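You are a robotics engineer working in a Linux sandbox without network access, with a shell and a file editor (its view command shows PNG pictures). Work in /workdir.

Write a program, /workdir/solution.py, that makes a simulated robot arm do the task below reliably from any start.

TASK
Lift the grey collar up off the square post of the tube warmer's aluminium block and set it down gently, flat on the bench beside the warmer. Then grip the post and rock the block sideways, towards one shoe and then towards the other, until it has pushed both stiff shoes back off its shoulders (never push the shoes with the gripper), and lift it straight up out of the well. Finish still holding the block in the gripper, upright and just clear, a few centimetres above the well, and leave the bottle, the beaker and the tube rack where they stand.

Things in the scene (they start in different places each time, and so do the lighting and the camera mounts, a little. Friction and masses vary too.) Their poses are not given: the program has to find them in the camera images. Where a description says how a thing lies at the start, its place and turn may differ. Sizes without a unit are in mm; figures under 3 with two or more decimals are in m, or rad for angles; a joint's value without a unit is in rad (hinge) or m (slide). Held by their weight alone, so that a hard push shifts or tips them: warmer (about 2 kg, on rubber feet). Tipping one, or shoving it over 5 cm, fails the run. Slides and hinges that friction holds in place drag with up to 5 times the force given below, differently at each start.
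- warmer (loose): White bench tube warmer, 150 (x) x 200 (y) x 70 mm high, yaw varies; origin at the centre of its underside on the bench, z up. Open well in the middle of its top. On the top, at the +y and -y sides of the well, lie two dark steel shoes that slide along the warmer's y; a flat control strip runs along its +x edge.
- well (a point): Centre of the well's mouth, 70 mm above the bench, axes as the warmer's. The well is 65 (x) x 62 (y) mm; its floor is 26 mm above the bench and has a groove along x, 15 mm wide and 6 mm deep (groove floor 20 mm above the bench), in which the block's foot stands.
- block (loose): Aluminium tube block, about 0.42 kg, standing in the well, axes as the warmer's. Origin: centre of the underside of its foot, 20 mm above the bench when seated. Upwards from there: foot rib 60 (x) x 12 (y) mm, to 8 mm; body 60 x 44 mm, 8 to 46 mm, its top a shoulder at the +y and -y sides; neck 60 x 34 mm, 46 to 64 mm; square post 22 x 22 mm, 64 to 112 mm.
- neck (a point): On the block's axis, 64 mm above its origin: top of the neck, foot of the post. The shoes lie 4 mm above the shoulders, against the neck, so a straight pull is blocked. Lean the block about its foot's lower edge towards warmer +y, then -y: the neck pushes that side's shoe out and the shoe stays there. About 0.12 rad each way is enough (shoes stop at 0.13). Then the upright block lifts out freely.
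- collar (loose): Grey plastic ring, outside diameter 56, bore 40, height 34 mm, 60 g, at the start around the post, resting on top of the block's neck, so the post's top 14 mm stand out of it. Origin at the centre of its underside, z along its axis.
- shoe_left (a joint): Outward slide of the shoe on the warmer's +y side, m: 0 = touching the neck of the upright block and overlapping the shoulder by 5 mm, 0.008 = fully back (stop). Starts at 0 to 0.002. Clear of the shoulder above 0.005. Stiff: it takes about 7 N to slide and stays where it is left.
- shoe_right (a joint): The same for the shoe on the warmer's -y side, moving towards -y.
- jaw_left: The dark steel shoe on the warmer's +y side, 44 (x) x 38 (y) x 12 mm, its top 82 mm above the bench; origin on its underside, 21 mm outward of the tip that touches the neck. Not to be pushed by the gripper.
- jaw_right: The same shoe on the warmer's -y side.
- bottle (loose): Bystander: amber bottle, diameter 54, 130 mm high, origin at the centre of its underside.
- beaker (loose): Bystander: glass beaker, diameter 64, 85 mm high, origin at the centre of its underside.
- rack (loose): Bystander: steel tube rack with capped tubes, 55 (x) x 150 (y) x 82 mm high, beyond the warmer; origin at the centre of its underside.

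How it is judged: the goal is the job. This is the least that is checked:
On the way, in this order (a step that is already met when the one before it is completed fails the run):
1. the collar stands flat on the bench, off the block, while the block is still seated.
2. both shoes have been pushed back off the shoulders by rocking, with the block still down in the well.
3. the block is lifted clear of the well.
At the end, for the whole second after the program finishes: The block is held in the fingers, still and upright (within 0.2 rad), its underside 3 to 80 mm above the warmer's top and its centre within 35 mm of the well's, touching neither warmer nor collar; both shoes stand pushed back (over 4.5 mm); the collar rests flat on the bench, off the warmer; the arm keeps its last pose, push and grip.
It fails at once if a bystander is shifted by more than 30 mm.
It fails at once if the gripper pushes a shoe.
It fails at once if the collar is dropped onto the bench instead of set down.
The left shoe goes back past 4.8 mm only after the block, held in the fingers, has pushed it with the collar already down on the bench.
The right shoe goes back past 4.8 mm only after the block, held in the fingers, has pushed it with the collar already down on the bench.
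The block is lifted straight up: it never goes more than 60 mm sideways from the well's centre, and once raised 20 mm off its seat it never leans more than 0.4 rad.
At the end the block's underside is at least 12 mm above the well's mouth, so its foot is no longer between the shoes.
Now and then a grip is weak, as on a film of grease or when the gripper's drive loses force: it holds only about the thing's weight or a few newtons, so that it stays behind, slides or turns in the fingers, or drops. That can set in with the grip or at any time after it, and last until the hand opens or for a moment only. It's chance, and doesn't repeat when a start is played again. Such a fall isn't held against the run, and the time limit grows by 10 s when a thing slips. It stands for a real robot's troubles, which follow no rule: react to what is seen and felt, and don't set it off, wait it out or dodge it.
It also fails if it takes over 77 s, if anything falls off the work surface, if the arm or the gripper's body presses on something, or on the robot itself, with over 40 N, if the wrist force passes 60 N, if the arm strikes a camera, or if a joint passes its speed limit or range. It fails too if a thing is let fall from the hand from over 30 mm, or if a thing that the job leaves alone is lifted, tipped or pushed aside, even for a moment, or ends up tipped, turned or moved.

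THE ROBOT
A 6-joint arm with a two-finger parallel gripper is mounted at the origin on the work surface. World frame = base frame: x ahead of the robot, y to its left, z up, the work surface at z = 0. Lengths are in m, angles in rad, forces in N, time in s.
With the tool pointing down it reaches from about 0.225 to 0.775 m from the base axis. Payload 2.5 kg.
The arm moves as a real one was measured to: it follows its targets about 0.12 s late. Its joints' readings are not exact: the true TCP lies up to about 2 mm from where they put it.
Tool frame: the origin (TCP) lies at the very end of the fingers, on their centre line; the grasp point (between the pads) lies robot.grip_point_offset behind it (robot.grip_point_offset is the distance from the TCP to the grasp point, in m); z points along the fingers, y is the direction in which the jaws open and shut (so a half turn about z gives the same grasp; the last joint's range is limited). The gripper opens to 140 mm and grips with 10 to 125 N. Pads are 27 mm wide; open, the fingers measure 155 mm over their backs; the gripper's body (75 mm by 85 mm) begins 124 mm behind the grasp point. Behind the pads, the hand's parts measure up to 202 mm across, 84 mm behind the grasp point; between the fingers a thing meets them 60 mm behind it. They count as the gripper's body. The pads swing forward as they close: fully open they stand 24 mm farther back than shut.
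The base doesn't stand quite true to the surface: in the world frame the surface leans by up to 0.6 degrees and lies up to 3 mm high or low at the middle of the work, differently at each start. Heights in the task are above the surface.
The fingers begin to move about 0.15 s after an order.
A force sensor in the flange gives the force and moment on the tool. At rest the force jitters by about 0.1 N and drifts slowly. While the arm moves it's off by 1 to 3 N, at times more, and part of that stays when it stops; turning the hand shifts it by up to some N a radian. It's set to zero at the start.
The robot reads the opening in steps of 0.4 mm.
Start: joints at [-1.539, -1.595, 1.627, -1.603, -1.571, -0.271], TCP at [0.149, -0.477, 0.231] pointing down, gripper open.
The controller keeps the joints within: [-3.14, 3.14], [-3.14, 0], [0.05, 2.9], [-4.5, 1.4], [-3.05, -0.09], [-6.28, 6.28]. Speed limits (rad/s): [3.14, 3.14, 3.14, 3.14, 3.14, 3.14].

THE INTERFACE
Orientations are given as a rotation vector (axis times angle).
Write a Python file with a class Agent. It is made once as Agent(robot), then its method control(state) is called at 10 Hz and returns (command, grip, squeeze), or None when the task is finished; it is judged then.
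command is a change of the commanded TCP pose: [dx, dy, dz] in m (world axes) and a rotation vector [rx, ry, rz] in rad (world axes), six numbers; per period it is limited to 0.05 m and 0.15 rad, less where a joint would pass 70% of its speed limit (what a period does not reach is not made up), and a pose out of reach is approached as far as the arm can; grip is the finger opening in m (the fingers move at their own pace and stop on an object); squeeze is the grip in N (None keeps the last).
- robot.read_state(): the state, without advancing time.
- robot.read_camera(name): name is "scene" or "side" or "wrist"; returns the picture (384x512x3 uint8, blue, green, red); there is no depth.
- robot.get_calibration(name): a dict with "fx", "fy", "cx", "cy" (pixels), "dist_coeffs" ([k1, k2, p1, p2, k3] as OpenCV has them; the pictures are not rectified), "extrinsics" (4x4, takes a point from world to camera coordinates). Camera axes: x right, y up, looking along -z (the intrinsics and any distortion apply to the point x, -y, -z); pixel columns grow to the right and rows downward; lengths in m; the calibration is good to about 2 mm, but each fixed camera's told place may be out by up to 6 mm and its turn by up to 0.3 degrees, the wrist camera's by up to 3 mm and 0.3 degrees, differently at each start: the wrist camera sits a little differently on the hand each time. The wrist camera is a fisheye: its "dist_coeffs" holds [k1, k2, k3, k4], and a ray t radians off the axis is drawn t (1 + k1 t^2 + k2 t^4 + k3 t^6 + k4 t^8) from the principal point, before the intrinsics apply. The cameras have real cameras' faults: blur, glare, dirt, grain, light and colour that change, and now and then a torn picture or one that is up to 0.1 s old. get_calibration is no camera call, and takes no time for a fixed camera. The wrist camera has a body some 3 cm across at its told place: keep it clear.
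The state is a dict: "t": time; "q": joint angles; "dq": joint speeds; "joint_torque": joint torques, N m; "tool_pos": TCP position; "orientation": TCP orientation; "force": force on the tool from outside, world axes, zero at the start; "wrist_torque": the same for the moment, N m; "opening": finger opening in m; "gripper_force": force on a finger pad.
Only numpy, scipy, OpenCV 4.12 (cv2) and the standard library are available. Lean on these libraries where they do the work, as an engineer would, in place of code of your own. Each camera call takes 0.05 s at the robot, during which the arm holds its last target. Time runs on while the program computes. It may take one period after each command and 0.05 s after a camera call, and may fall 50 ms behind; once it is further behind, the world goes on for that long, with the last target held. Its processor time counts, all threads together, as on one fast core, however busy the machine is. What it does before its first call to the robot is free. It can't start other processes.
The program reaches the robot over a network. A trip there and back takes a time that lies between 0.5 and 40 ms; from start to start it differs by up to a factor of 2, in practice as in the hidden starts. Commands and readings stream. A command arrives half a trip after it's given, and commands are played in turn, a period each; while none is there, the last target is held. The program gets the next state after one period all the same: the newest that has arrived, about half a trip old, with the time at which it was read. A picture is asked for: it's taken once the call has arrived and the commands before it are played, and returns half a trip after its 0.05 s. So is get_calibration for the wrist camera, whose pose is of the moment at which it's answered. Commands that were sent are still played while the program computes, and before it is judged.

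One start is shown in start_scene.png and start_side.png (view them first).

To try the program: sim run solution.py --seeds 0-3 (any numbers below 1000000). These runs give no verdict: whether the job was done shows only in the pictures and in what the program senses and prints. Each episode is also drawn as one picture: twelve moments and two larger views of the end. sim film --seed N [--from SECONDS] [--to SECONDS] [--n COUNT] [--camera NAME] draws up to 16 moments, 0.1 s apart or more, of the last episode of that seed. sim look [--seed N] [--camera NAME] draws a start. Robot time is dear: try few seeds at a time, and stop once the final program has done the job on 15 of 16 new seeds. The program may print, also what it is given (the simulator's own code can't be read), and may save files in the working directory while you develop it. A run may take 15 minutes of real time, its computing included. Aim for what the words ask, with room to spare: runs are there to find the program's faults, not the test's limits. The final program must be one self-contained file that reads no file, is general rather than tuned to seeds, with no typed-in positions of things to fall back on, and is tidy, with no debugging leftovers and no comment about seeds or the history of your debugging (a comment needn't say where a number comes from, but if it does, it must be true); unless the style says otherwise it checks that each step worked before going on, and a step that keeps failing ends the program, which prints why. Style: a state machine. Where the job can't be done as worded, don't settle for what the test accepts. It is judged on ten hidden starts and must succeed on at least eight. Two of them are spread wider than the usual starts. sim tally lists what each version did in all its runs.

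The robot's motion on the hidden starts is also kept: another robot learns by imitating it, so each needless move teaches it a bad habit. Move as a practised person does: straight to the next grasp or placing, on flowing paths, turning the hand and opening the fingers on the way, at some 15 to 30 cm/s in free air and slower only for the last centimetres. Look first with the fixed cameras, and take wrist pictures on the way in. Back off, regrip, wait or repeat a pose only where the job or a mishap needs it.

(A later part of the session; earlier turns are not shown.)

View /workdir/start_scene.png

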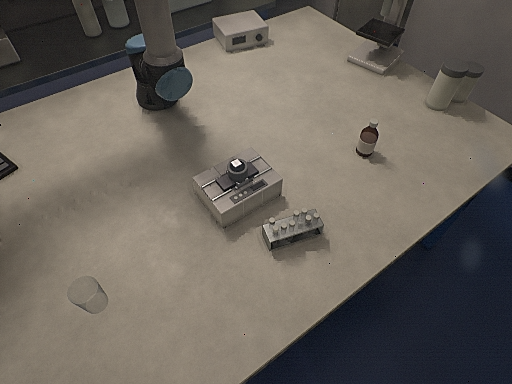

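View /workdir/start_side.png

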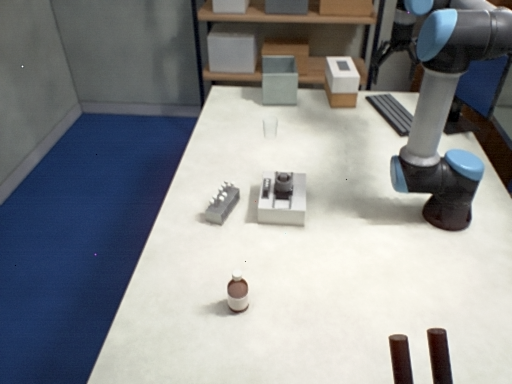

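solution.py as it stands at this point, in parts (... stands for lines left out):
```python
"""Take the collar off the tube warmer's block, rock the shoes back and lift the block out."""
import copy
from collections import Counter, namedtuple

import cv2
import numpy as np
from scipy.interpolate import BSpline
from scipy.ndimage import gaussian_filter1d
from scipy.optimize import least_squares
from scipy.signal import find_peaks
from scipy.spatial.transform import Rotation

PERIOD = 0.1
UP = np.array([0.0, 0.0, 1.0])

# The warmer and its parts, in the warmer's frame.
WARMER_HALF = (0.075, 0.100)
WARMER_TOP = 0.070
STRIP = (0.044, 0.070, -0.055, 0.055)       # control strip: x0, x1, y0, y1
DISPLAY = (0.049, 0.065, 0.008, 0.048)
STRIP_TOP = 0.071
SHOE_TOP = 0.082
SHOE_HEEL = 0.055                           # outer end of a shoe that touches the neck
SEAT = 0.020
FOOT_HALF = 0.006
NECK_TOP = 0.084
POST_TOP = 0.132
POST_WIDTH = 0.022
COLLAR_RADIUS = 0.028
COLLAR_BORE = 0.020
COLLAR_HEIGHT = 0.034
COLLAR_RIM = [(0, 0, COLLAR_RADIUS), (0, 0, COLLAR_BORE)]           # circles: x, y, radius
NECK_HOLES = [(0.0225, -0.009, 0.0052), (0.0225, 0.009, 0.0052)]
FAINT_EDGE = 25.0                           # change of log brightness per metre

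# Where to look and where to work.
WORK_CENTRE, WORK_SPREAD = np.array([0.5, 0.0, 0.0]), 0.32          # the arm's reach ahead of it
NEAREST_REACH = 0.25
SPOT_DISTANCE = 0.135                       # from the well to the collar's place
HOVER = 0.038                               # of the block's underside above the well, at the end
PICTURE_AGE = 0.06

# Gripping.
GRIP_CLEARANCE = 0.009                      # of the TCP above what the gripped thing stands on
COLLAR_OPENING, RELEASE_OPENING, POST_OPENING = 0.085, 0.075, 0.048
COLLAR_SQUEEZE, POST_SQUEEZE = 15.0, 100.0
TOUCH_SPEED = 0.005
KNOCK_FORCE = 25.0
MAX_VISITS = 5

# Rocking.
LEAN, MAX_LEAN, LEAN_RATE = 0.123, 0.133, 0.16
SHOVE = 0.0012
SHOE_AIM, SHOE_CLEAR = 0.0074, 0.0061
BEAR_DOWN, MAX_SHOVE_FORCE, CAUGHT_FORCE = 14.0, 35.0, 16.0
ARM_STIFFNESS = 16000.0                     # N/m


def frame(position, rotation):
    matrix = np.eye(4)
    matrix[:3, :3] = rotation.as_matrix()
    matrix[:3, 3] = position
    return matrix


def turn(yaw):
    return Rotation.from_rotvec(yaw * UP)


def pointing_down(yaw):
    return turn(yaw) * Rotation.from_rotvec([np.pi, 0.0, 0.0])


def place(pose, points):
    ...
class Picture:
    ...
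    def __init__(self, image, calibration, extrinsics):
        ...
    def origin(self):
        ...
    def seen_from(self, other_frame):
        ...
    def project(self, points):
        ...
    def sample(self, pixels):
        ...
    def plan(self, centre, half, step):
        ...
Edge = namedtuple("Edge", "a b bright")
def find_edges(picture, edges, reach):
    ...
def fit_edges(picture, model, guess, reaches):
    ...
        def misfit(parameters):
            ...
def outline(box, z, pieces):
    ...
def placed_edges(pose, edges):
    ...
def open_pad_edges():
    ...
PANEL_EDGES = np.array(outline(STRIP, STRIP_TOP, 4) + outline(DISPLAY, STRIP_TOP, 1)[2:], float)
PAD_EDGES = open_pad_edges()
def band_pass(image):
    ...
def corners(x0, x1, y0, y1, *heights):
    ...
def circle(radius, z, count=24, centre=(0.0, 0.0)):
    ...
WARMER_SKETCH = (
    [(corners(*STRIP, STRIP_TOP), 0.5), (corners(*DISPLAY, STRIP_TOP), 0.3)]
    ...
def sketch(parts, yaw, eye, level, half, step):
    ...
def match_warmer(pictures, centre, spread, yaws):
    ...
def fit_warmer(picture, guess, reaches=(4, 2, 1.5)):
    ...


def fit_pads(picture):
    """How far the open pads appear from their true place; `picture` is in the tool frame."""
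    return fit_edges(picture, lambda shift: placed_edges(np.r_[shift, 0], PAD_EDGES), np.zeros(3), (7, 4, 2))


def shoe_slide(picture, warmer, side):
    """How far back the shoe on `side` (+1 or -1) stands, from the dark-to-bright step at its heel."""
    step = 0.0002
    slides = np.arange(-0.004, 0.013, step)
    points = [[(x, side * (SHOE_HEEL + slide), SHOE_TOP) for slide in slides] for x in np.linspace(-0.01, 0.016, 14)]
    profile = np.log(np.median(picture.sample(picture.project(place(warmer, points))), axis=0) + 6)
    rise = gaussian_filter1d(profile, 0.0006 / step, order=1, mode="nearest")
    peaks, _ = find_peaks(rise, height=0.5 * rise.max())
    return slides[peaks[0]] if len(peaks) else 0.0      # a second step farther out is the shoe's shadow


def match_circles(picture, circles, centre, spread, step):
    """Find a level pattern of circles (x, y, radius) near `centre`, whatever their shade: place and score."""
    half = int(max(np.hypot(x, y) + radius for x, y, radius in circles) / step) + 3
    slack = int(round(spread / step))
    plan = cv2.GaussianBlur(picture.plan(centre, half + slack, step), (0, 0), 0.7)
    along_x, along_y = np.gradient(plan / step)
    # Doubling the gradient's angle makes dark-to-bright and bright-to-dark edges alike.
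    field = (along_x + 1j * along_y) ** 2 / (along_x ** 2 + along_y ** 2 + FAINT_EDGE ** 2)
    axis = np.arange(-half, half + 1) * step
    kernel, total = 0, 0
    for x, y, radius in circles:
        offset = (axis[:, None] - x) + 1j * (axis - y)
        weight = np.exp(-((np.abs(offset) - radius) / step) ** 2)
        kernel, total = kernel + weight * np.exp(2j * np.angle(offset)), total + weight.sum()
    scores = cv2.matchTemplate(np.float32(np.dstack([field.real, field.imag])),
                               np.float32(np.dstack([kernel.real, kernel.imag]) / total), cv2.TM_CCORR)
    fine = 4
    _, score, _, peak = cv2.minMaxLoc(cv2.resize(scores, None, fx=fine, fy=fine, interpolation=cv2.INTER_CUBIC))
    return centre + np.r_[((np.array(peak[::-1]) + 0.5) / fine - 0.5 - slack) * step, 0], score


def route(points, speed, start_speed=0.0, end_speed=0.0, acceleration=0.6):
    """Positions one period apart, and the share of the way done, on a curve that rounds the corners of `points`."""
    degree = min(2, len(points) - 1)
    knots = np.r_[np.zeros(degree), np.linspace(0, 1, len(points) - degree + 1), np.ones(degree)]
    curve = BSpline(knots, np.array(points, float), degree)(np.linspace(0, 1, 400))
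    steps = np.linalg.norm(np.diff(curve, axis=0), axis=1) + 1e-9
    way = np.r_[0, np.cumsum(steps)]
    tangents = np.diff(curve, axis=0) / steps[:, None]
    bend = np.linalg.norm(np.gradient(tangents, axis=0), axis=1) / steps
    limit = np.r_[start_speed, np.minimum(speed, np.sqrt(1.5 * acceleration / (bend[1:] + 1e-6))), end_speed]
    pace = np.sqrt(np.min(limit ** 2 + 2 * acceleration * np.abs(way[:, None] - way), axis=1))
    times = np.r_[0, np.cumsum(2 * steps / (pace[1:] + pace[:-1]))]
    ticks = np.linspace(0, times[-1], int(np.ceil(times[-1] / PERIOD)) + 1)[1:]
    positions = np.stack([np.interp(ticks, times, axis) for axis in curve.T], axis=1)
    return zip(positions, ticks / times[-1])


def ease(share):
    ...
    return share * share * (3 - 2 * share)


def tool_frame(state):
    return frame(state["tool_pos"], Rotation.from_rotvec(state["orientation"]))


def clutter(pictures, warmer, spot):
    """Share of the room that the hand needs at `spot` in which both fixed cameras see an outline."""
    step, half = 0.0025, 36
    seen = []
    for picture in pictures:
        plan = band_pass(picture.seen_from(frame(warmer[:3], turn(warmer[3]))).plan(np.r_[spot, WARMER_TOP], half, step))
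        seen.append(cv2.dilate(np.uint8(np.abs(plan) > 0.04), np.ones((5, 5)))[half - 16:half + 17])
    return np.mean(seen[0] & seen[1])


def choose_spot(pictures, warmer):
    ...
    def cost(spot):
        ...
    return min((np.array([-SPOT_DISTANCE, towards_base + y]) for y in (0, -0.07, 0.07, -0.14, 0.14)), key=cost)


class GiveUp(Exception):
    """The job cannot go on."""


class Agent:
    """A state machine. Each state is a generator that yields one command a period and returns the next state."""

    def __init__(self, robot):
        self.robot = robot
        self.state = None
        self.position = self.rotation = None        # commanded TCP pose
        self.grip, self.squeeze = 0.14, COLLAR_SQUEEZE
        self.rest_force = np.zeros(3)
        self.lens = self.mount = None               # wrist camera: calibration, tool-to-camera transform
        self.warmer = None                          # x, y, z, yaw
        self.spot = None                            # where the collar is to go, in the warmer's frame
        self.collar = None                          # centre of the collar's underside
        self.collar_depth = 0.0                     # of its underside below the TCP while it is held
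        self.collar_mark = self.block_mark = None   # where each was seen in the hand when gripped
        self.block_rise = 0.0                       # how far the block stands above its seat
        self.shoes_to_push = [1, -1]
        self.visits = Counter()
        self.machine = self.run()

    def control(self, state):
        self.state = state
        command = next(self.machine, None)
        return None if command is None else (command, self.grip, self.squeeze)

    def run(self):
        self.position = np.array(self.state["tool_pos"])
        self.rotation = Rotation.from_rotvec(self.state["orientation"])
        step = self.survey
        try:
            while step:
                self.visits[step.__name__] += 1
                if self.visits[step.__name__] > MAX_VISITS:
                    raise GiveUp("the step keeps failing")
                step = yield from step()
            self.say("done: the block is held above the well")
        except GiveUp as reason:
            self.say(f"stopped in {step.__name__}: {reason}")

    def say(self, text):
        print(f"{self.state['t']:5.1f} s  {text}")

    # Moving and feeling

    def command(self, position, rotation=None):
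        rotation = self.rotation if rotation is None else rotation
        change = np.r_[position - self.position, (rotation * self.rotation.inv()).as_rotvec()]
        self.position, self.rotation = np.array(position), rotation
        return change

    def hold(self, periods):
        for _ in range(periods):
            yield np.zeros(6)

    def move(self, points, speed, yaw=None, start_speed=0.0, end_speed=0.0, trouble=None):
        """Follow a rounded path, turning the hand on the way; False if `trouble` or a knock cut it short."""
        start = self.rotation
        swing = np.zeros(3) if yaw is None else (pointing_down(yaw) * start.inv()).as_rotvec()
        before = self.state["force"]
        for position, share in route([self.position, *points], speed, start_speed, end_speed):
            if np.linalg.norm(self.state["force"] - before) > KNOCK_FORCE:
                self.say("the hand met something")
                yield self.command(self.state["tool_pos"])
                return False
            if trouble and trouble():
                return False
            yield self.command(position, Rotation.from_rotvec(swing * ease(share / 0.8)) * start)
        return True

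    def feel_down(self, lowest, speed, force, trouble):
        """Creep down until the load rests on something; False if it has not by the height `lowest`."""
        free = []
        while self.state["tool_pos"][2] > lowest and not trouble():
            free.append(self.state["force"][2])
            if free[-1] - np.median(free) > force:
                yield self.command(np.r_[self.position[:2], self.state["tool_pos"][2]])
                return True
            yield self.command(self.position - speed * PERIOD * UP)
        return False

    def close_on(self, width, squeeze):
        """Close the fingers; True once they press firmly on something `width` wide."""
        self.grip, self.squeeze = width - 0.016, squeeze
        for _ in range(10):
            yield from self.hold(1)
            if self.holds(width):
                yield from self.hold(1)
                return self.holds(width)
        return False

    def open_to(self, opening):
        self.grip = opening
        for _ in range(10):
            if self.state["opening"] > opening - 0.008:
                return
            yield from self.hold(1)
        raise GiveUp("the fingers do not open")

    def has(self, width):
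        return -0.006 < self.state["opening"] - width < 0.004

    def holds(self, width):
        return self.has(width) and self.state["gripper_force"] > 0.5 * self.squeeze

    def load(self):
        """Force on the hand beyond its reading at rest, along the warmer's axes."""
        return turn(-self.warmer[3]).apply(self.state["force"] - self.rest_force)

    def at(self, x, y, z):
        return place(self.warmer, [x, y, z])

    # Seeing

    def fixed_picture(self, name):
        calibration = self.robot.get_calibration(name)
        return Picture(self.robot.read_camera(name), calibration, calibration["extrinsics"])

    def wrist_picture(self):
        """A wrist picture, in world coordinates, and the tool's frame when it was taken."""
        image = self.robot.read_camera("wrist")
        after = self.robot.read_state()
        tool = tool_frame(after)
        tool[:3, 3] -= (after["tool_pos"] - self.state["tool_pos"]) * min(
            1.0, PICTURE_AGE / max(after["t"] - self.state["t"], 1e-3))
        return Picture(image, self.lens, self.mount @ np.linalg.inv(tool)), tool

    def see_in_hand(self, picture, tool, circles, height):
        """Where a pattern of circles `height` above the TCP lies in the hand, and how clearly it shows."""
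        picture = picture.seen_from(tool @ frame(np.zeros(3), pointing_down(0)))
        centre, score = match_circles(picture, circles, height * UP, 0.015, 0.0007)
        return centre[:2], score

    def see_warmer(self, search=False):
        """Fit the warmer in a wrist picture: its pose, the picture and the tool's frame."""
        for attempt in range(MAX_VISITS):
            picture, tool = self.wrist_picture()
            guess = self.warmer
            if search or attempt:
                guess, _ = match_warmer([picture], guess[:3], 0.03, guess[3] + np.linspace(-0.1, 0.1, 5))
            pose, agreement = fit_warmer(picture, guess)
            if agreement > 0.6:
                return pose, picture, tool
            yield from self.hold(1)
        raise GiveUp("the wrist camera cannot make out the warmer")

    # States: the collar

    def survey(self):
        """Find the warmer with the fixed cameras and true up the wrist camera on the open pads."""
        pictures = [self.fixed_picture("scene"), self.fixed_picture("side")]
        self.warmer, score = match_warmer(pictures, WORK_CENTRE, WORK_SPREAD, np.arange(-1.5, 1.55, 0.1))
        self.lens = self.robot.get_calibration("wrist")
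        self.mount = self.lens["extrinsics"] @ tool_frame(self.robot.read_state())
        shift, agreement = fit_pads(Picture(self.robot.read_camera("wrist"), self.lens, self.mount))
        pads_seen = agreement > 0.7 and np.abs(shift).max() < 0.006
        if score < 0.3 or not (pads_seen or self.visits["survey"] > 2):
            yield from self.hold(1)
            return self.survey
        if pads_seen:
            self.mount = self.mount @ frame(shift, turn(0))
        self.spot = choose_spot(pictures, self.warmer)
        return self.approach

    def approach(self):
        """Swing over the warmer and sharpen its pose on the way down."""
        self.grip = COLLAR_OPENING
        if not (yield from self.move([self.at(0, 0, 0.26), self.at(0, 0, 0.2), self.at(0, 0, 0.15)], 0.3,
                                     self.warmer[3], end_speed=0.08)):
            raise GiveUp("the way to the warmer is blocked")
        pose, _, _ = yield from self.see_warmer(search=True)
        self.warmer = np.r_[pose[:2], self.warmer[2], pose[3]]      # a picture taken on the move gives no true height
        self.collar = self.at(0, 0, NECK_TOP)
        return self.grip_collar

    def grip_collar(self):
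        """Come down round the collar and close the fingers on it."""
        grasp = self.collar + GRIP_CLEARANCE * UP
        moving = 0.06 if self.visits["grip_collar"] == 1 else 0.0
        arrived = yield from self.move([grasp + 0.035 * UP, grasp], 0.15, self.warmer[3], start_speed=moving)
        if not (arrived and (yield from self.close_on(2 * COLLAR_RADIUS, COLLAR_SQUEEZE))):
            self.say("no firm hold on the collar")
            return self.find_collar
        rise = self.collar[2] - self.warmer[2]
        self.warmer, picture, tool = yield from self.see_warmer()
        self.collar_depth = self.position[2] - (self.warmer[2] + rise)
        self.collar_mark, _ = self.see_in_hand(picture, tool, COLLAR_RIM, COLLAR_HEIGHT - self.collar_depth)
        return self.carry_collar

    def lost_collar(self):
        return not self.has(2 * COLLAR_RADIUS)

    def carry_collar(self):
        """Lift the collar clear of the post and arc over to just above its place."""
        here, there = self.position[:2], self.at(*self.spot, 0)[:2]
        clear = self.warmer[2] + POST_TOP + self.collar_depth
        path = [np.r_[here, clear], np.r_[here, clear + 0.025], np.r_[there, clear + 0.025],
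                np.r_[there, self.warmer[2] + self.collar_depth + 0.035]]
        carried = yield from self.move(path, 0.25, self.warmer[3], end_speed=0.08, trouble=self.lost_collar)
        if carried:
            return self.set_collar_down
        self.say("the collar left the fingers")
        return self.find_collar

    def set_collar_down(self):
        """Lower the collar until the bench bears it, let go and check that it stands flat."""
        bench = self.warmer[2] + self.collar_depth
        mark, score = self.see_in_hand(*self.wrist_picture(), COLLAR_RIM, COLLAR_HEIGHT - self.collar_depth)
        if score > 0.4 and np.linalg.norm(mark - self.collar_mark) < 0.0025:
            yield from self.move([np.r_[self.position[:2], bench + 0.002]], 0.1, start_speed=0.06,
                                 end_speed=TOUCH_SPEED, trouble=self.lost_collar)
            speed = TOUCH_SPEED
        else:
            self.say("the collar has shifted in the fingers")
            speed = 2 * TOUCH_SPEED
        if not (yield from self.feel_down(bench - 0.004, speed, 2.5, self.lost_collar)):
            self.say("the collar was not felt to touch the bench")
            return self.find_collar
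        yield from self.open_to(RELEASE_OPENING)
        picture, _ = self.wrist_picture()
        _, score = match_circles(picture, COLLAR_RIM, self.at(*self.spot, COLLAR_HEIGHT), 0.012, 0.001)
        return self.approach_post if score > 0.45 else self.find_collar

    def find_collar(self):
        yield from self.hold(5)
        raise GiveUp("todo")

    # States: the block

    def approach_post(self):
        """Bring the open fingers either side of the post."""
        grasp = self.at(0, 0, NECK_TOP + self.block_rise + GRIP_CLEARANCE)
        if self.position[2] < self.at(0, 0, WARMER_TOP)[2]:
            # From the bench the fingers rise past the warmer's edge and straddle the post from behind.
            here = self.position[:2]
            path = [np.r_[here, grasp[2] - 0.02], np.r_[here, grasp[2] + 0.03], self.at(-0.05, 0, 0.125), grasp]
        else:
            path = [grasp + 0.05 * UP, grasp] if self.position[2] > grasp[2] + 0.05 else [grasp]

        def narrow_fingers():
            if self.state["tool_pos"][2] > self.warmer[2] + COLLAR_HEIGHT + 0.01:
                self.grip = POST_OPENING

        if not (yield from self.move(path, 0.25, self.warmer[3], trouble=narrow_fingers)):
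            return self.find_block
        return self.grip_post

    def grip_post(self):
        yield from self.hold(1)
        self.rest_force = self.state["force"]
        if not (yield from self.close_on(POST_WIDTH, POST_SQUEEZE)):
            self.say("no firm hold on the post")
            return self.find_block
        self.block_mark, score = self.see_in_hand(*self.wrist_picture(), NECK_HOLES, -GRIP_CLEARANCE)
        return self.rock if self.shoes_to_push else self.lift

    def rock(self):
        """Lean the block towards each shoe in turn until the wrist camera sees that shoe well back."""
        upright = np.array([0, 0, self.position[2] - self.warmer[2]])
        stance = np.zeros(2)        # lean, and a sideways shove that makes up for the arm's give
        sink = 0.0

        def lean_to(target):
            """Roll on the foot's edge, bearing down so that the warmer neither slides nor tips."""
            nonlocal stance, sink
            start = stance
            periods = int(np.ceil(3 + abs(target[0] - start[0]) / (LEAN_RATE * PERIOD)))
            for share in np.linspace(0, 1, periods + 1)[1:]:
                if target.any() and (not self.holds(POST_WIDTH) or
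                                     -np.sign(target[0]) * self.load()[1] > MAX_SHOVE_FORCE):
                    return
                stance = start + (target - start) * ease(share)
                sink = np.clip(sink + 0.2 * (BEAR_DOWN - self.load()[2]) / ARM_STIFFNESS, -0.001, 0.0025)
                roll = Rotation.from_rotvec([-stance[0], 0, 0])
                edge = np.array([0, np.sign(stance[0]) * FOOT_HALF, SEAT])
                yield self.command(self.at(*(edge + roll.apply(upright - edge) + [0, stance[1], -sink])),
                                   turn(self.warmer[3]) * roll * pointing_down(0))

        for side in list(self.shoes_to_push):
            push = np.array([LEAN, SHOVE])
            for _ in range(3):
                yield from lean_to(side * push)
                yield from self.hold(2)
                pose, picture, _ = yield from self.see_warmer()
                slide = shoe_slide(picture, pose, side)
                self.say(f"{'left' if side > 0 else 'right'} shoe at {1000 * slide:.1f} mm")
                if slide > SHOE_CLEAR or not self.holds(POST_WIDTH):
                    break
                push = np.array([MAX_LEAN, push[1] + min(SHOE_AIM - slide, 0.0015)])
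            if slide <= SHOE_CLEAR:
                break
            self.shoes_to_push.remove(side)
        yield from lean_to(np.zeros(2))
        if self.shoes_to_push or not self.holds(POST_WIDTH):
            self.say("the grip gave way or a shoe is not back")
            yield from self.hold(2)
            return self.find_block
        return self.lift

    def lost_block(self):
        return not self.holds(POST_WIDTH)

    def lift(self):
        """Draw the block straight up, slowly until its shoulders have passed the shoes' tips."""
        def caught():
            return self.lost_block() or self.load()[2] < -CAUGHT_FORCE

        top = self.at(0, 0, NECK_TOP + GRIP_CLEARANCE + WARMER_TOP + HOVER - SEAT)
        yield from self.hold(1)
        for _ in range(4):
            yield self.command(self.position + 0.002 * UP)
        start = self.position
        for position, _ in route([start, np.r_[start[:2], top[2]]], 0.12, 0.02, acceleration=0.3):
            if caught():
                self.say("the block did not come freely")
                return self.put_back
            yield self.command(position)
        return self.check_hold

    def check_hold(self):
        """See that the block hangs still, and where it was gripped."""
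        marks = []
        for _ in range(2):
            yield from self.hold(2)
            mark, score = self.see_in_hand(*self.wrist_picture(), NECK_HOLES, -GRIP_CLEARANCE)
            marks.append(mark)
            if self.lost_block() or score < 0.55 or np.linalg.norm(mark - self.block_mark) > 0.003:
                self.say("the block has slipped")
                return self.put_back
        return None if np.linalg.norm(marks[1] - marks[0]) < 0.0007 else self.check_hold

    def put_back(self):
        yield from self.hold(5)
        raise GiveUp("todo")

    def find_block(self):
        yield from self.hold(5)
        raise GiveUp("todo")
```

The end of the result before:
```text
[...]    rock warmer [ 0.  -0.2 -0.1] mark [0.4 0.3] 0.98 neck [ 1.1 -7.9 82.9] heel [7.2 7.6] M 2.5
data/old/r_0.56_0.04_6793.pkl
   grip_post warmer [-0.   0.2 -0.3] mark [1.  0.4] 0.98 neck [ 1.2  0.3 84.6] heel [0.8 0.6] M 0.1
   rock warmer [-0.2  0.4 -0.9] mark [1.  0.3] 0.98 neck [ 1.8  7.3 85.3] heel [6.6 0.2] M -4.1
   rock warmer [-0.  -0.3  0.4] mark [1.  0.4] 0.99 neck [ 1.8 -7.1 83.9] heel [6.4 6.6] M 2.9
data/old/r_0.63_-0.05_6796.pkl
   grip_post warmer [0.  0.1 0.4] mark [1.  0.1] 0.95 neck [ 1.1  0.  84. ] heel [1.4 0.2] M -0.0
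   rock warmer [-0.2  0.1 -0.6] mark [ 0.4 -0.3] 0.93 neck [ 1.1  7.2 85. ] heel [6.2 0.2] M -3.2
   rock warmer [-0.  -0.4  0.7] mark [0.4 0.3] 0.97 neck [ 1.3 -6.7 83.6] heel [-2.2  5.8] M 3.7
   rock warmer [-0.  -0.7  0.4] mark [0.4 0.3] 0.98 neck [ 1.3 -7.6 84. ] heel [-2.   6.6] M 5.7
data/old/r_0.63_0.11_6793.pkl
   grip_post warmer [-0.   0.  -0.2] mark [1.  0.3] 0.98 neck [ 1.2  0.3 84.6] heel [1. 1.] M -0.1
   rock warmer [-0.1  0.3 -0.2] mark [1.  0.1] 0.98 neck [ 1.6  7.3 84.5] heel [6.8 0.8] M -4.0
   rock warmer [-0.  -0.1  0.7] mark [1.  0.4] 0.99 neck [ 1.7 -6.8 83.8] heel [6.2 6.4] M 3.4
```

```bash
cd /workdir; python3 - <<'E'
from solution import *
import pickle,glob
np.set_printoptions(precision=0,suppress=True,linewidth=200)
for f in sorted(glob.glob('data/d1/r_*'))+sorted(glob.glob('data/d2/r_*')):
    log,pics,w=pickle.load(open(f,'rb'))
    tag,n,im,cal,M,st=pics[-3]
    T=tool_frame(st);P=Picture(im,cal,M@np.linalg.inv(T));q,s=fit_warmer(P,w);L=P.seen_from(frame(w[:3],turn(w[3])))
    A=np.array
    o=[match_circles(L,COLLAR_RIM,A(c),sp,.0015) for c,sp in(([0,0,.118],.008),([-.22,0,.034],.125),([-.1,.23,.034],.1),([-.1,-.23,.034],.1),([-.05,0,.106],.03))]
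    print(f[5:24],s,' '.join(f'{p[:2]*1e3}{s:.2f}' for p,s in o),'holes %.2f'%match_circles(L,NECK_HOLES,A([0,0,.084]),.004,.0007)[1],'back holes %.2f'%match_circles(L,NECK_HOLES,A([-.045,0,.084]),.004,.0007)[1])
E
```

```text
d1/r_0.44_-0.04_697 1.0 [-8.  1.]0.19 [-139.   49.]0.59 [-176.  131.]0.22 [-195. -159.]0.30 [-55.  17.]0.11 holes 0.98 back holes 0.95
d1/r_0.44_-0.07_701 1.0 [ 8. -8.]0.21 [-179.  123.]0.35 [-176.  129.]0.25 [-196. -153.]0.28 [-36.  10.]0.12 holes 0.97 back holes 0.95
d1/r_0.48_0.02_7047 1.0 [-1.  4.]0.17 [-132.    7.]0.54 [-134.  129.]0.15 [-198. -159.]0.23 [-46. -31.]0.17 holes 0.97 back holes 0.95
d1/r_0.50_0.08_6987 1.0 [-2. -8.]0.18 [-144.  -38.]0.60 [-173.  129.]0.18 [-201. -157.]0.27 [-44.  31.]0.15 holes 0.97 back holes 0.91
d1/r_0.54_-0.09_701 1.0 [8. 4.]0.14 [-245.  -25.]0.77 [-134.  129.]0.13 [-199. -157.]0.21 [-49.   4.]0.11 holes 0.94 back holes 0.97
d1/r_0.55_-0.08_702 1.0 [-1.  3.]0.18 [-131.  -23.]0.46 [-201.  181.]0.20 [-200. -159.]0.27 [-45.  31.]0.16 holes 0.94 back holes 0.94
d1/r_0.55_0.01_7044 1.0 [ 8. -8.]0.20 [-173.  123.]0.23 [-201.  180.]0.21 [-198. -154.]0.22 [-45. -25.]0.15 holes 0.97 back holes 0.92
d1/r_0.56_-0.07_701 1.0 [-1. -8.]0.13 [-128.  -22.]0.58 [-170.  129.]0.23 [-189. -153.]0.26 [-45. -31.]0.17 holes 0.97 back holes 0.95
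d1/r_0.56_-0.09_697 1.0 [ 8. -8.]0.18 [-135.   29.]0.62 [-201.  185.]0.14 [-195. -157.]0.28 [-51.   4.]0.13 holes 0.98 back holes 0.93
d1/r_0.65_0.14_6980 1.0 [-2. -8.]0.19 [-131.  -62.]0.59 [-110.  231.]0.16 [-198. -159.]0.29 [-45. -31.]0.15 holes 0.98 back holes 0.95
d2/r_0.45_-0.04_711 1.0 [ 7. -8.]0.23 [-186.   14.]0.51 [-57. 132.]0.22 [-201. -181.]0.13 [-54.   4.]0.21 holes 0.84 back holes 0.93
d2/r_0.48_0.04_7123 1.0 [-8.  8.]0.20 [-213.  -18.]0.60 [-201.  145.]0.13 [-195. -241.]0.13 [-56.   1.]0.17 holes 0.79 back holes 0.96
d2/r_0.51_0.05_7162 1.0 [-3. -4.]0.14 [-126.   28.]0.38 [-201.  154.]0.12 [-197. -231.]0.13 [-51. -31.]0.17 holes 0.56 back holes 0.92
d2/r_0.54_0.07_7153 1.0 [-2. -2.]0.59 [-102.  -81.]0.11 [ -9. 132.]0.12 [-198. -205.]0.10 [-51. -31.]0.19 holes 0.25 back holes 0.14
d2/r_0.58_-0.09_715 1.0 [5. 5.]0.20 [-324.   25.]0.72 [-201.  250.]0.10 [-123. -289.]0.14 [-58.   8.]0.12 holes 0.79 back holes 0.97
d2/r_0.62_0.09_7127 1.0 [-8.  8.]0.22 [-195.  -44.]0.37 [-113.  324.]0.55 [-197. -256.]0.13 [-55.  -4.]0.16 holes 0.67 back holes 0.95
d2/r_0.63_-0.15_711 1.0 [-8. -8.]0.24 [-263.   22.]0.70 [-201.  213.]0.13 [ -45. -266.]0.19 [-54.   8.]0.12 holes 0.86 back holes 0.95
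d2/r_0.64_0.01_7162 1.0 [1. 2.]0.63 [-218. -106.]0.11 [ -8. 327.]0.20 [ -42. -129.]0.17 [-52.   7.]0.15 holes 0.22 back holes 0.24
```

```bash
cd /workdir; python3 - <<'E'
s=open('solution.py').read()
def rep(a,b):
    global s
    assert s.count(a)==1,(s.count(a),a)
    s=s.replace(a,b)
a=s.index('def shoe_slide');b=s.index('def match_circles');s=s[:a]+s[b:]
rep("from scipy.ndimage import gaussian_filter1d\n","");rep("from scipy.signal import find_peaks\n","")
rep("(0.0225, -0.009, 0.0052), (0.0225, 0.009, 0.0052)","(0.0235, -0.009, 0.0052), (0.0235, 0.009, 0.0052)")
rep("WARMER_HALF = (0.075, 0.100)\n","WARMER_BACK = -0.075                        # x of the side that faces the robot\n")
a=s.index("FAINT_EDGE = 25");b=s.index("def frame(")
s=s[:a]+'''
# Where to look and where to work.
WORK_CENTRE, WORK_SPREAD = np.array([0.5, 0.0, 0.0]), 0.32          # covers the arm's reach ahead of it
NEAREST_REACH = 0.25
SPOT_DISTANCE = 0.135                       # from the well back to the collar's place
HOVER = 0.038                               # of the block's underside above the well, at the end

# Seeing.
PICTURE_AGE = 0.06                          # s, when the picture is returned
FAINT_EDGE = 25.0                           # change of log brightness per metre
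RIM_SEEN, HOLES_SEEN = 0.45, 0.55           # least scores of match_circles

# Gripping.
GRIP_CLEARANCE = 0.009                      # of the TCP above what the gripped thing stands on
FULLY_OPEN, COLLAR_OPENING, RELEASE_OPENING, POST_OPENING = 0.14, 0.085, 0.075, 0.048
COLLAR_SQUEEZE, POST_SQUEEZE = 13.0, 100.0
FIRM = 0.85                                 # share of the squeeze that a sound grip shows on the pads
TOUCH_SPEED = 0.005
KNOCK_FORCE = 25.0
MAX_TRIES = 5

# Rocking.
LEAN, LEAN_RATE = 0.125, 0.16               # rad, rad/s
SHOVE = 0.0015                              # sideways, makes up for the arm's give
PUSH_AGAIN = (0.008, 0.0007)                # more lean and shove for a shoe that is not back yet
SHOE_LAG = 0.0005                           # of a pushed shoe behind the top of the leaning neck
SHOE_CLEAR = 0.0059
BEAR_DOWN, MAX_SHOVE_FORCE, CAUGHT_FORCE = 14.0, 35.0, 16.0
ARM_STIFFNESS = 16000.0                     # N/m


'''+s[b:]
rep("def route(",'''def find_neck(picture, centre, rises):
    """Centre of the neck's top, taken to lie one of `rises` straight above `centre`; None if it does not show."""
    matches = [match_circles(picture, NECK_HOLES, centre + rise * UP, 0.008, 0.0007) for rise in rises]
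    return min((found for found, score in matches if score > HOLES_SEEN),
               key=lambda found: abs(found[0] - centre[0]), default=None)


def route(''')
rep('''def clutter(''','''def in_warmer(picture, warmer):
    return picture.seen_from(frame(warmer[:3], turn(warmer[3])))


def in_hand(picture, tool):
    """The picture in a frame at the TCP whose axes are the warmer's when the hand is lined up with it."""
    return picture.seen_from(tool @ frame(np.zeros(3), pointing_down(0)))


def clutter(''')
rep("picture.seen_from(frame(warmer[:3], turn(warmer[3]))).plan(","in_warmer(picture, warmer).plan(")
s=s[:s.index("class Agent:")]+'''class Agent:
    """A state machine. Each state is a generator that yields one command a period and returns the next state.

    The job:  survey, approach, grip_collar, carry_collar, set_collar_down,
              approach_post, grip_post, rock, lift, check_hold.
    Mishaps:  find_collar, put_back, find_block.
    """

    def __init__(self, robot):
        self.robot = robot
        self.state = None
        self.position = self.rotation = None        # commanded TCP pose
        self.speed = 0.0
        self.grip, self.squeeze = FULLY_OPEN, COLLAR_SQUEEZE
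        self.gripped_opening = None
        self.rest_force = np.zeros(3)
        self.lens = self.mount = None               # wrist camera: calibration, tool-to-camera transform
        self.warmer = None                          # x, y, z, yaw
        # In the warmer's frame:
        self.spot = None                            # where the collar is to go
        self.collar = NECK_TOP * UP                 # centre of the collar's underside
        self.neck = NECK_TOP * UP                   # centre of the neck's top
        # In the hand:
        self.collar_depth = None                    # of the collar's underside below the TCP
        self.mark = None                            # where the held thing was seen when it was gripped
        self.shoes_to_push = [1, -1]
        self.visits = Counter()
        self.machine = self.run()

    def control(self, state):
        self.state = state
        command = next(self.machine, None)
        return None if command is None else (command, self.grip, self.squeeze)

    def run(self):
        self.position = np.array(self.state["tool_pos"])
        self.rotation = Rotation.from_rotvec(self.state["orientation"])
        step = self.survey
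        try:
            while step:
                self.visits[step.__name__] += 1
                if self.visits[step.__name__] > MAX_TRIES:
                    raise GiveUp("the step keeps failing")
                step = yield from step()
            self.say("done: the block is held above the well")
        except GiveUp as reason:
            self.say(f"stopped in {step.__name__}: {reason}")

    def say(self, text):
        print(f"{self.state['t']:5.1f} s  {text}")

    # Moving and feeling

    def at(self, x, y, z):
        return place(self.warmer, [x, y, z])

    def local(self, point):
        return turn(-self.warmer[3]).apply(point - self.warmer[:3])

    def above(self, z):
        """The point over or under the commanded TCP at height `z` above the bench."""
        return np.r_[self.position[:2], self.warmer[2] + z]

    def command(self, position, rotation=None):
        rotation = self.rotation if rotation is None else rotation
        change = np.r_[position - self.position, (rotation * self.rotation.inv()).as_rotvec()]
        self.position, self.rotation = np.array(position), rotation
        self.speed = np.linalg.norm(change[:3]) / PERIOD
        return change

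    def hold(self, periods):
        for _ in range(periods):
            yield self.command(self.position)

    def move(self, points, speed, end_speed=0.0, trouble=lambda: False):
        """Follow a rounded path, lining the hand up with the warmer; False if `trouble` or a knock cut it short."""
        start, force = self.rotation, self.state["force"]
        swing = (pointing_down(self.warmer[3]) * start.inv()).as_rotvec()
        for position, share in route([self.position, *points], speed, self.speed, end_speed):
            if np.linalg.norm(self.state["force"] - force) > KNOCK_FORCE:
                self.say("the hand met something")
                yield self.command(self.state["tool_pos"])
                yield from self.hold(2)
                return False
            if trouble():
                yield from self.hold(1)
                return False
            yield self.command(position, Rotation.from_rotvec(swing * ease(share / 0.8)) * start)
        return True

    def feel_down(self, lowest, speed, width):
        """Creep down until the held thing rests on something or is gone, at most to the height `lowest`."""
        forces = []
        while self.local(self.state["tool_pos"])[2] > lowest and self.has(width):
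            forces.append(self.state["force"][2])
            borne = np.array(forces[-3:]) - np.median(forces)
            if borne[-1] > 2.5 or borne.min() > 1.2:    # a weak grip passes on only a small, steady force
                yield self.command(np.r_[self.position[:2], self.state["tool_pos"][2]])
                return
            yield self.command(self.position - speed * PERIOD * UP)

    def close_on(self, width, squeeze):
        """Close the fingers; True once they press firmly on something `width` wide."""
        self.grip, self.squeeze = width - 0.016, squeeze
        for _ in range(9):
            yield from self.hold(1)
            if self.holds(width):
                yield from self.hold(1)
                break
        self.gripped_opening = self.state["opening"]
        return self.holds(width)

    def open_to(self, opening):
        self.grip = opening
        for _ in range(10):
            if self.state["opening"] > opening - 0.008:
                return
            yield from self.hold(1)
        raise GiveUp("the fingers do not open")

    def has(self, width):
        return -0.008 < self.state["opening"] - width < 0.004

    def holds(self, width):
        return self.has(width) and self.state["gripper_force"] > FIRM * self.squeeze

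    def grip_stirred(self):
        return abs(self.state["opening"] - self.gripped_opening) > 0.001

    def load(self):
        """Force on the hand beyond its reading at rest, along the warmer's axes."""
        return turn(-self.warmer[3]).apply(self.state["force"] - self.rest_force)

    # Seeing

    def fixed_picture(self, name):
        calibration = self.robot.get_calibration(name)
        return Picture(self.robot.read_camera(name), calibration, calibration["extrinsics"])

    def wrist_picture(self):
        """A wrist picture, in world coordinates, and the tool's frame when it was taken."""
        image = self.robot.read_camera("wrist")
        after = self.robot.read_state()
        tool = tool_frame(after)
        elapsed = max(after["t"] - self.state["t"], PICTURE_AGE)
        tool[:3, 3] -= (after["tool_pos"] - self.state["tool_pos"]) * PICTURE_AGE / elapsed
        return Picture(image, self.lens, self.mount @ np.linalg.inv(tool)), tool

    def see_warmer(self, search=False):
        """Fit the warmer in a wrist picture: its pose, the picture and the tool's frame."""
        for attempt in range(MAX_TRIES):
            picture, tool = self.wrist_picture()
            guess = self.warmer
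            if search or attempt:
                guess, _ = match_warmer([picture], guess[:3], 0.03, guess[3] + np.linspace(-0.1, 0.1, 5))
            pose, agreement = fit_warmer(picture, guess)
            if agreement > 0.6:
                return pose, picture, tool
            yield from self.hold(1)
        raise GiveUp("the wrist camera cannot make out the warmer")

    def see_held_collar(self, picture, tool):
        rim = (COLLAR_HEIGHT - self.collar_depth) * UP
        return match_circles(in_hand(picture, tool), COLLAR_RIM, rim, 0.015, 0.0007)

    def see_held_neck(self, picture, tool):
        return match_circles(in_hand(picture, tool), NECK_HOLES, -GRIP_CLEARANCE * UP, 0.015, 0.0007)

    # States: the collar

    def survey(self):
        """Find the warmer with the fixed cameras and true up the wrist camera on the open pads."""
        pictures = [self.fixed_picture("scene"), self.fixed_picture("side")]
        self.warmer, score = match_warmer(pictures, WORK_CENTRE, WORK_SPREAD, np.linspace(-1.5, 1.5, 31))
        self.lens = self.robot.get_calibration("wrist")
        self.mount = self.lens["extrinsics"] @ tool_frame(self.robot.read_state())
        shift, agreement = fit_pads(Picture(self.robot.read_camera("wrist"), self.lens, self.mount))
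        pads_seen = agreement > 0.7 and np.abs(shift).max() < 0.006
        if score < 0.3 or not (pads_seen or self.visits["survey"] > 2):     # the told mount will do at a pinch
            self.say("the warmer is not seen" if score < 0.3 else "the pads are not seen")
            yield from self.hold(1)
            return self.survey
        if pads_seen:
            self.mount = self.mount @ frame(shift, turn(0))
        self.spot = choose_spot(pictures, self.warmer)
        return self.approach

    def approach(self):
        """Swing over the warmer and sharpen its pose on the way down."""
        self.grip = COLLAR_OPENING
        if not (yield from self.move([self.at(0, 0, z) for z in (0.26, 0.2, 0.15)], 0.3, end_speed=0.06)):
            raise GiveUp("the way to the warmer is blocked")
        pose, _, _ = yield from self.see_warmer(search=True)
        self.warmer[[0, 1, 3]] = pose[[0, 1, 3]]    # a picture taken while sinking gives no true height
        return self.grip_collar

    def grip_collar(self):
        """Come down round the collar and close the fingers on it."""
        self.grip = COLLAR_OPENING
        grasp = self.at(*self.collar) + GRIP_CLEARANCE * UP
        drop = (self.position[2] - grasp[2]) * UP
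        if not (yield from self.move([grasp + 0.85 * drop, grasp + 0.5 * drop, grasp], 0.15)):
            return self.find_collar
        if not (yield from self.close_on(COLLAR_WIDTH, COLLAR_SQUEEZE)):
            self.say("no firm hold on the collar")
            weak = self.has(COLLAR_WIDTH)
            yield from self.open_to(COLLAR_OPENING)
            return self.grip_collar if weak else self.find_collar
        if self.collar[2] == NECK_TOP:
            self.warmer, picture, tool = yield from self.see_warmer()
        else:
            picture, tool = self.wrist_picture()
        self.collar_depth = self.local(self.position)[2] - self.collar[2]
        self.mark, _ = self.see_held_collar(picture, tool)
        return self.carry_collar

    def carry_collar(self):
        """Lift the collar clear of the post and arc over to just above its place."""
        clear = self.collar_depth + (POST_TOP if self.collar[2] else 0.02)
        top = clear + 0.015 + 0.01 * self.visits["carry_collar"]
        path = [self.above(clear), self.above(top), self.at(*self.spot, top),
                self.at(*self.spot, self.collar_depth + 0.035)]
        if (yield from self.move(path, 0.25, end_speed=0.06, trouble=lambda: not self.has(COLLAR_WIDTH))):
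            return self.set_collar_down
        return self.carry_collar if self.has(COLLAR_WIDTH) else self.find_collar

    def set_collar_down(self):
        """Lower the collar until the bench bears it, let go and check that it stands flat."""
        mark, score = self.see_held_collar(*self.wrist_picture())
        gap = 0.008 if self.grip_stirred() else 0.002
        self.gripped_opening = self.state["opening"]
        as_gripped = score > RIM_SEEN and np.linalg.norm(mark - self.mark) < 0.0025
        if as_gripped:
            as_gripped = yield from self.move([self.above(self.collar_depth + gap)], 0.1,
                                              end_speed=TOUCH_SPEED, trouble=self.grip_stirred)
        if not as_gripped:
            self.say("the collar has shifted in the fingers")
        yield from self.feel_down(self.collar_depth - 0.003, TOUCH_SPEED * (1 if as_gripped else 2), COLLAR_WIDTH)
        if not self.has(COLLAR_WIDTH):
            return self.find_collar
        yield from self.open_to(RELEASE_OPENING)
        picture, _ = self.wrist_picture()
        _, score = match_circles(picture, COLLAR_RIM, self.at(*self.spot, COLLAR_HEIGHT), 0.012, 0.001)
        return self.approach_post if score > RIM_SEEN else self.find_collar

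    def look_for_collar(self, path):
        """Look from the end of `path`: the likeliest centre of the collar's underside, and its score."""
        yield from self.move(path, 0.2)
        yield from self.hold(4)
        picture = in_warmer(self.wrist_picture()[0], self.warmer)
        places = [((0, 0, NECK_TOP), 0.008), ((-0.06, 0, WARMER_TOP), 0.03), ((-0.22, 0, 0), 0.125)]
        matches = [(match_circles(picture, COLLAR_RIM, np.array(base) + COLLAR_HEIGHT * UP, spread, 0.0015), base[2])
                   for base, spread in places]
        (rim, score), level = max(matches, key=lambda match: match[0][1])
        return np.r_[rim[:2], level], score

    def find_collar(self):
        """The collar is not where it should be: see whether it is on the post, the warmer or the bench."""
        self.say("looking for the collar")
        yield from self.open_to(RELEASE_OPENING)
        collar, score = yield from self.look_for_collar([self.above(max(0.16, self.local(self.position)[2]))])
        if score < RIM_SEEN:
            self.grip = FULLY_OPEN
            collar, score = yield from self.look_for_collar([self.at(*self.spot, 0.2)])
        reachable = np.linalg.norm(self.at(*collar)[:2]) > NEAREST_REACH
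        if score < RIM_SEEN and reachable and not collar[2]:
            collar, score = yield from self.look_for_collar([self.at(*collar[:2], 0.15), self.at(*collar[:2], 0.08)])
        if score < RIM_SEEN:
            raise GiveUp("the collar is not seen standing flat anywhere")
        beside = np.linalg.norm(collar[:2] - self.spot) < 0.1 or not reachable
        if not collar[2] and collar[0] + COLLAR_RADIUS < WARMER_BACK - 0.005 and beside:
            self.say("the collar stands flat on the bench")
            return self.approach_post
        self.collar = collar
        return self.grip_collar

    # States: the block

    def approach_post(self):
        """Bring the open fingers either side of the post."""
        grasp = self.neck + GRIP_CLEARANCE * UP
        if self.local(self.position)[2] < 0.05:
            yield from self.move([self.above(0.07)], 0.25, end_speed=0.2)
        self.grip = POST_OPENING
        here = self.local(self.position)
        if np.linalg.norm((here - grasp)[:2]) < 0.01:
            path = [np.r_[grasp[:2], (here[2] + grasp[2]) / 2], grasp]
        else:       # the fingers pass over the warmer's edge and straddle the post from behind
            path = [np.r_[here[:2], max(here[2], 0.125)], (-0.06, 0, 0.125), grasp]
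        arrived = yield from self.move([self.at(*point) for point in path], 0.25)
        return self.grip_post if arrived else self.find_block

    def grip_post(self):
        """Close the fingers on the post and note where the block sits in the hand."""
        yield from self.hold(1)
        self.rest_force = self.state["force"]
        if not (yield from self.close_on(POST_WIDTH, POST_SQUEEZE)):
            self.say("no firm hold on the post")
            return self.find_block
        for _ in range(MAX_TRIES):
            self.mark, score = self.see_held_neck(*self.wrist_picture())
            if score > HOLES_SEEN:
                return self.rock if self.shoes_to_push else self.lift
            yield from self.hold(1)
        raise GiveUp("the wrist camera cannot make out the block")

    def see_shoe(self, side):
        """How far the leaning neck has pushed the shoe on `side`, read against the warmer's control strip."""
        for _ in range(MAX_TRIES):
            pose, picture, tool = yield from self.see_warmer()
            neck, score = self.see_held_neck(picture, tool)
            if score > HOLES_SEEN:
                if np.linalg.norm(pose[:2] - self.warmer[:2]) > 0.001:      # it has slid on its feet
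                    self.warmer[:2] = pose[:2]
                neck = tool[:3, :3] @ pointing_down(0).apply(neck) + tool[:3, 3]
                return side * turn(-pose[3]).apply(neck - pose[:3])[1] - SHOE_LAG
            yield from self.hold(1)
        return 0.0

    def rock(self):
        """Lean the block towards each shoe in turn until that shoe is well back, then stand it upright."""
        upright = self.local(self.position)
        stance = np.zeros(2)        # lean and shove towards the warmer's +y
        sink = 0.0

        def lean_to(target):
            """Roll on the foot's edge, bearing down so that the warmer neither slides nor tips."""
            nonlocal stance, sink
            start, side = stance, np.sign(target[0])
            periods = int(np.ceil(3 + abs(target[0] - start[0]) / (LEAN_RATE * PERIOD)))
            for share in np.linspace(0, 1, periods + 1)[1:]:
                if side and (not self.holds(POST_WIDTH) or -side * self.load()[1] > MAX_SHOVE_FORCE):
                    return
                stance = start + (target - start) * ease(share)
                sink = np.clip(sink + 0.2 * (BEAR_DOWN - self.load()[2]) / ARM_STIFFNESS, -0.001, 0.0025)
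                roll = Rotation.from_rotvec([-stance[0], 0, 0])
                edge = np.array([0, np.sign(stance[0]) * FOOT_HALF, SEAT])
                yield self.command(self.at(*(edge + roll.apply(upright - edge) + [0, stance[1], -sink])),
                                   turn(self.warmer[3]) * roll * pointing_down(0))

        def push_shoe(side):
            for attempt in range(3):
                yield from lean_to(side * (np.array([LEAN, SHOVE]) + attempt * np.array(PUSH_AGAIN)))
                if not self.holds(POST_WIDTH):
                    return False
                yield from self.hold(2)
                slide = yield from self.see_shoe(side)
                self.say(f"{'left' if side > 0 else 'right'} shoe pushed back {1000 * slide:.1f} mm")
                if slide > SHOE_CLEAR:
                    return True
            return False

        while self.shoes_to_push and (yield from push_shoe(self.shoes_to_push[0])):
            self.shoes_to_push.pop(0)
        yield from lean_to(np.zeros(2))
        yield from self.hold(1)
        if self.holds(POST_WIDTH) and not self.shoes_to_push:
            return self.lift
        self.say("a shoe did not go back" if self.holds(POST_WIDTH) else "the grip on the post has gone weak")
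        return self.find_block

    def lift(self):
        """Draw the block straight up, slowly until its shoulders have passed the shoes' tips."""
        def caught():
            return self.load()[2] < -CAUGHT_FORCE

        def trouble():
            return caught() or not self.holds(POST_WIDTH)

        top = self.above(WARMER_TOP + HOVER + NECK_TOP - SEAT + GRIP_CLEARANCE)
        if ((yield from self.move([self.position + 0.008 * UP], 0.02, end_speed=0.02, trouble=trouble))
                and (yield from self.move([top], 0.12, trouble=trouble))):
            return self.check_hold
        if caught():
            self.say("the block is caught under a shoe")
            self.shoes_to_push = [1, -1]
        return self.put_back

    def check_hold(self):
        """See that the block hangs still, where it was gripped."""
        marks = []
        for _ in range(MAX_TRIES):
            yield from self.hold(2)
            if not self.holds(POST_WIDTH):
                break
            mark, score = self.see_held_neck(*self.wrist_picture())
            if score > HOLES_SEEN:
                if np.linalg.norm(mark - self.mark) > 0.003:
                    break
                if marks and np.linalg.norm(mark - marks[-1]) < 0.0008:
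                    return None
                marks.append(mark)
        return self.put_back

    def put_back(self):
        """The hold is not to be trusted: lower the block onto its seat, watching how far it has slid."""
        self.say("putting the block back" if self.has(POST_WIDTH) else "the block has left the fingers")
        slides = np.arange(0, POST_TOP - NECK_TOP - GRIP_CLEARANCE, 0.003)
        while self.has(POST_WIDTH):
            neck = find_neck(in_hand(*self.wrist_picture()), self.mark, -slides)
            hang = GRIP_CLEARANCE + slides[-1] if neck is None else -neck[2]
            gap = self.local(self.position)[2] - hang - NECK_TOP
            if gap < 0.007:
                break
            if not (yield from self.move([self.position - min(gap - 0.005, 0.035) * UP], 0.08, end_speed=0.02)):
                return self.find_block
        yield from self.hold(2)
        if self.load()[2] < 2.5:
            yield from self.feel_down(NECK_TOP + GRIP_CLEARANCE - 0.001, 1.5 * TOUCH_SPEED, POST_WIDTH)
        return self.find_block

    def find_block(self):
        """Let go, and see where the block stands so as to grip it afresh."""
        yield from self.open_to(POST_OPENING)
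        yield from self.hold(1)
        self.warmer, picture, _ = yield from self.see_warmer()
        neck = find_neck(in_warmer(picture, self.warmer), NECK_TOP * UP, np.arange(0, 0.066, 0.003))
        if neck is None:
            self.say("the block is not seen upright in the well")
            return self.find_block
        # The block's play along the well reads as a few millimetres of height.
        self.neck = NECK_TOP * UP if neck[2] < NECK_TOP + 0.014 else neck + 0.006 * UP
        return self.approach_post
'''
rep("COLLAR_RADIUS = 0.028\n","COLLAR_RADIUS = 0.028\nCOLLAR_WIDTH = 2 * COLLAR_RADIUS\n")
open('solution.py','w').write(s)
d=open('dev.txt').read()
a=d.index("    def see_in_hand");b=d.index("    def control");d=d[:a]+d[b:]
d=d.replace("np.round(s.spot,3),","np.round(s.spot,3),'endz %.0f'%(s.local(st['tool_pos'])[2]*1e3),'depth %.1f'%(s.collar_depth*1e3),")
open('dev.txt','w').write(d)
E
cat solution.py dev.txt > dev.py; sim run dev.py --seeds 40-51 | grep -v drawn | sed 's/peaks (.*limit)//'
```

```text
seed 40: ran (19.87 s, 0.11 s of it while the program computed)
  : {'wrist_N': 19.12, 'joint_speed': 0.24}
  printed:
     13.2 s  left shoe pushed back 6.4 mm
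     15.4 s  right shoe pushed back 6.4 mm
     18.5 s  done: the block is held above the well
        data/r_0.55_0.05_7587.pkl [ 0.553  0.052  0.003 -0.344] [-0.135 -0.065] endz 181 depth 6.4 rockFy 13 Fz 12 setFz 6 {}
seed 41: ran (18.47 s, 0.11 s of it while the program computed)
  : {'wrist_N': 20.88, 'joint_speed': 0.24}
  printed:
     11.8 s  left shoe pushed back 6.7 mm
     14.0 s  right shoe pushed back 6.9 mm
     17.1 s  done: the block is held above the well
        data/r_0.69_-0.02_7568.pkl [ 0.685 -0.019  0.004  0.265] [-0.135  0.043] endz 180 depth 5.0 rockFy 13 Fz 14 setFz 7 {}
seed 42: ran (18.4 s, 0.12 s of it while the program computed)
  : {'wrist_N': 17.33, 'joint_speed': 0.24}
  printed:
     11.7 s  left shoe pushed back 7.0 mm
     13.9 s  right shoe pushed back 6.9 mm
     17.0 s  done: the block is held above the well
        data/r_0.69_-0.06_7569.pkl [ 0.689 -0.056  0.003  0.167] [-0.135  0.038] endz 181 depth 5.5 rockFy 11 Fz 13 setFz 7 {}
seed 43: ran (17.88 s, 0.11 s of it while the program computed)
  : {'wrist_N': 22.59, 'joint_speed': 0.23}
  printed:
     11.2 s  left shoe pushed back 6.2 mm
     13.4 s  right shoe pushed back 7.7 mm
     16.5 s  done: the block is held above the well
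        data/r_0.58_-0.22_7568.pkl [ 0.577 -0.217  0.005  0.276] [-0.135  0.07 ] endz 180 depth 4.4 rockFy 13 Fz 17 setFz 12 {}
seed 44: ran (17.79 s, 0.12 s of it while the program computed)
  : {'wrist_N': 24.62, 'joint_speed': 0.22}
  printed:
     11.1 s  left shoe pushed back 6.3 mm
     13.3 s  right shoe pushed back 7.7 mm
     16.4 s  done: the block is held above the well
        data/r_0.46_-0.13_7647.pkl [ 0.461 -0.126  0.     0.383] [-0.135  0.07 ] endz 181 depth 8.9 rockFy 12 Fz 19 setFz 12 {}
seed 45: ran (18.02 s, 0.11 s of it while the program computed)
  : {'wrist_N': 20.91, 'joint_speed': 0.23}
  printed:
     11.4 s  left shoe pushed back 6.3 mm
     13.5 s  right shoe pushed back 6.9 mm
     16.7 s  done: the block is held above the well
        data/r_0.62_-0.07_7649.pkl [ 0.624 -0.07   0.003  0.255] [-0.135  0.041] endz 181 depth 5.6 rockFy 11 Fz 16 setFz 11 {}
seed 46: ran (18.37 s, 0.11 s of it while the program computed)
  : {'wrist_N': 17.84, 'joint_speed': 0.22}
  printed:
     11.7 s  left shoe pushed back 6.5 mm
     13.9 s  right shoe pushed back 7.5 mm
     17.0 s  done: the block is held above the well
        data/r_0.63_-0.00_7640.pkl [ 0.627 -0.004  0.     0.107] [-0.135  0.015] endz 180 depth 8.9 rockFy 11 Fz 13 setFz 10 {}
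seed 47: ran (19.77 s, 0.11 s of it while the program computed)
  : {'wrist_N': 17.87, 'joint_speed': 0.23}
  printed:
     13.1 s  left shoe pushed back 6.4 mm
     15.3 s  right shoe pushed back 6.7 mm
     18.4 s  done: the block is held above the well
        data/r_0.59_0.01_7687.pkl [ 0.585  0.012 -0.    -0.309] [-0.135 -0.043] endz 181 depth 9.4 rockFy 13 Fz 11 setFz 4 {}
seed 48: ran (18.28 s, 0.11 s of it while the program computed)
  : {'wrist_N': 20.75, 'joint_speed': 0.23}
  printed:
     11.6 s  left shoe pushed back 6.3 mm
     13.8 s  right shoe pushed back 7.0 mm
     16.9 s  done: the block is held above the well
        data/r_0.65_-0.08_7718.pkl [ 0.647 -0.078 -0.     0.161] [-0.135  0.044] endz 181 depth 9.4 rockFy 11 Fz 14 setFz 12 {}
seed 49: ran (18.01 s, 0.12 s of it while the program computed)
  : {'wrist_N': 18.29, 'joint_speed': 0.27}
  printed:
     11.3 s  left shoe pushed back 7.7 mm
     13.5 s  right shoe pushed back 7.2 mm
     16.6 s  done: the block is held above the well
        data/r_0.43_0.04_7718.pkl [0.429 0.04  0.002 0.108] [-0.135  0.001] endz 181 depth 7.1 rockFy 11 Fz 11 setFz 12 {}
seed 50: ran (18.22 s, 0.12 s of it while the program computed)
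  : {'wrist_N': 17.63, 'joint_speed': 0.24}
  printed:
     11.6 s  left shoe pushed back 6.7 mm
     13.7 s  right shoe pushed back 8.0 mm
     16.8 s  done: the block is held above the well
        data/r_0.65_-0.01_7727.pkl [ 0.646 -0.01  -0.001  0.384] [-0.135  0.054] endz 181 depth 9.6 rockFy 11 Fz 13 setFz 12 {}
seed 51: ran (18.32 s, 0.12 s of it while the program computed)
  : {'wrist_N': 19.56, 'joint_speed': 0.22}
  printed:
     11.7 s  left shoe pushed back 6.3 mm
     13.8 s  right shoe pushed back 6.2 mm
     16.9 s  done: the block is held above the well
        data/r_0.61_-0.08_7760.pkl [ 0.609 -0.082  0.001 -0.216] [-0.135 -0.008] endz 181 depth 7.6 rockFy 12 Fz 12 setFz 9 {}
12 run
```

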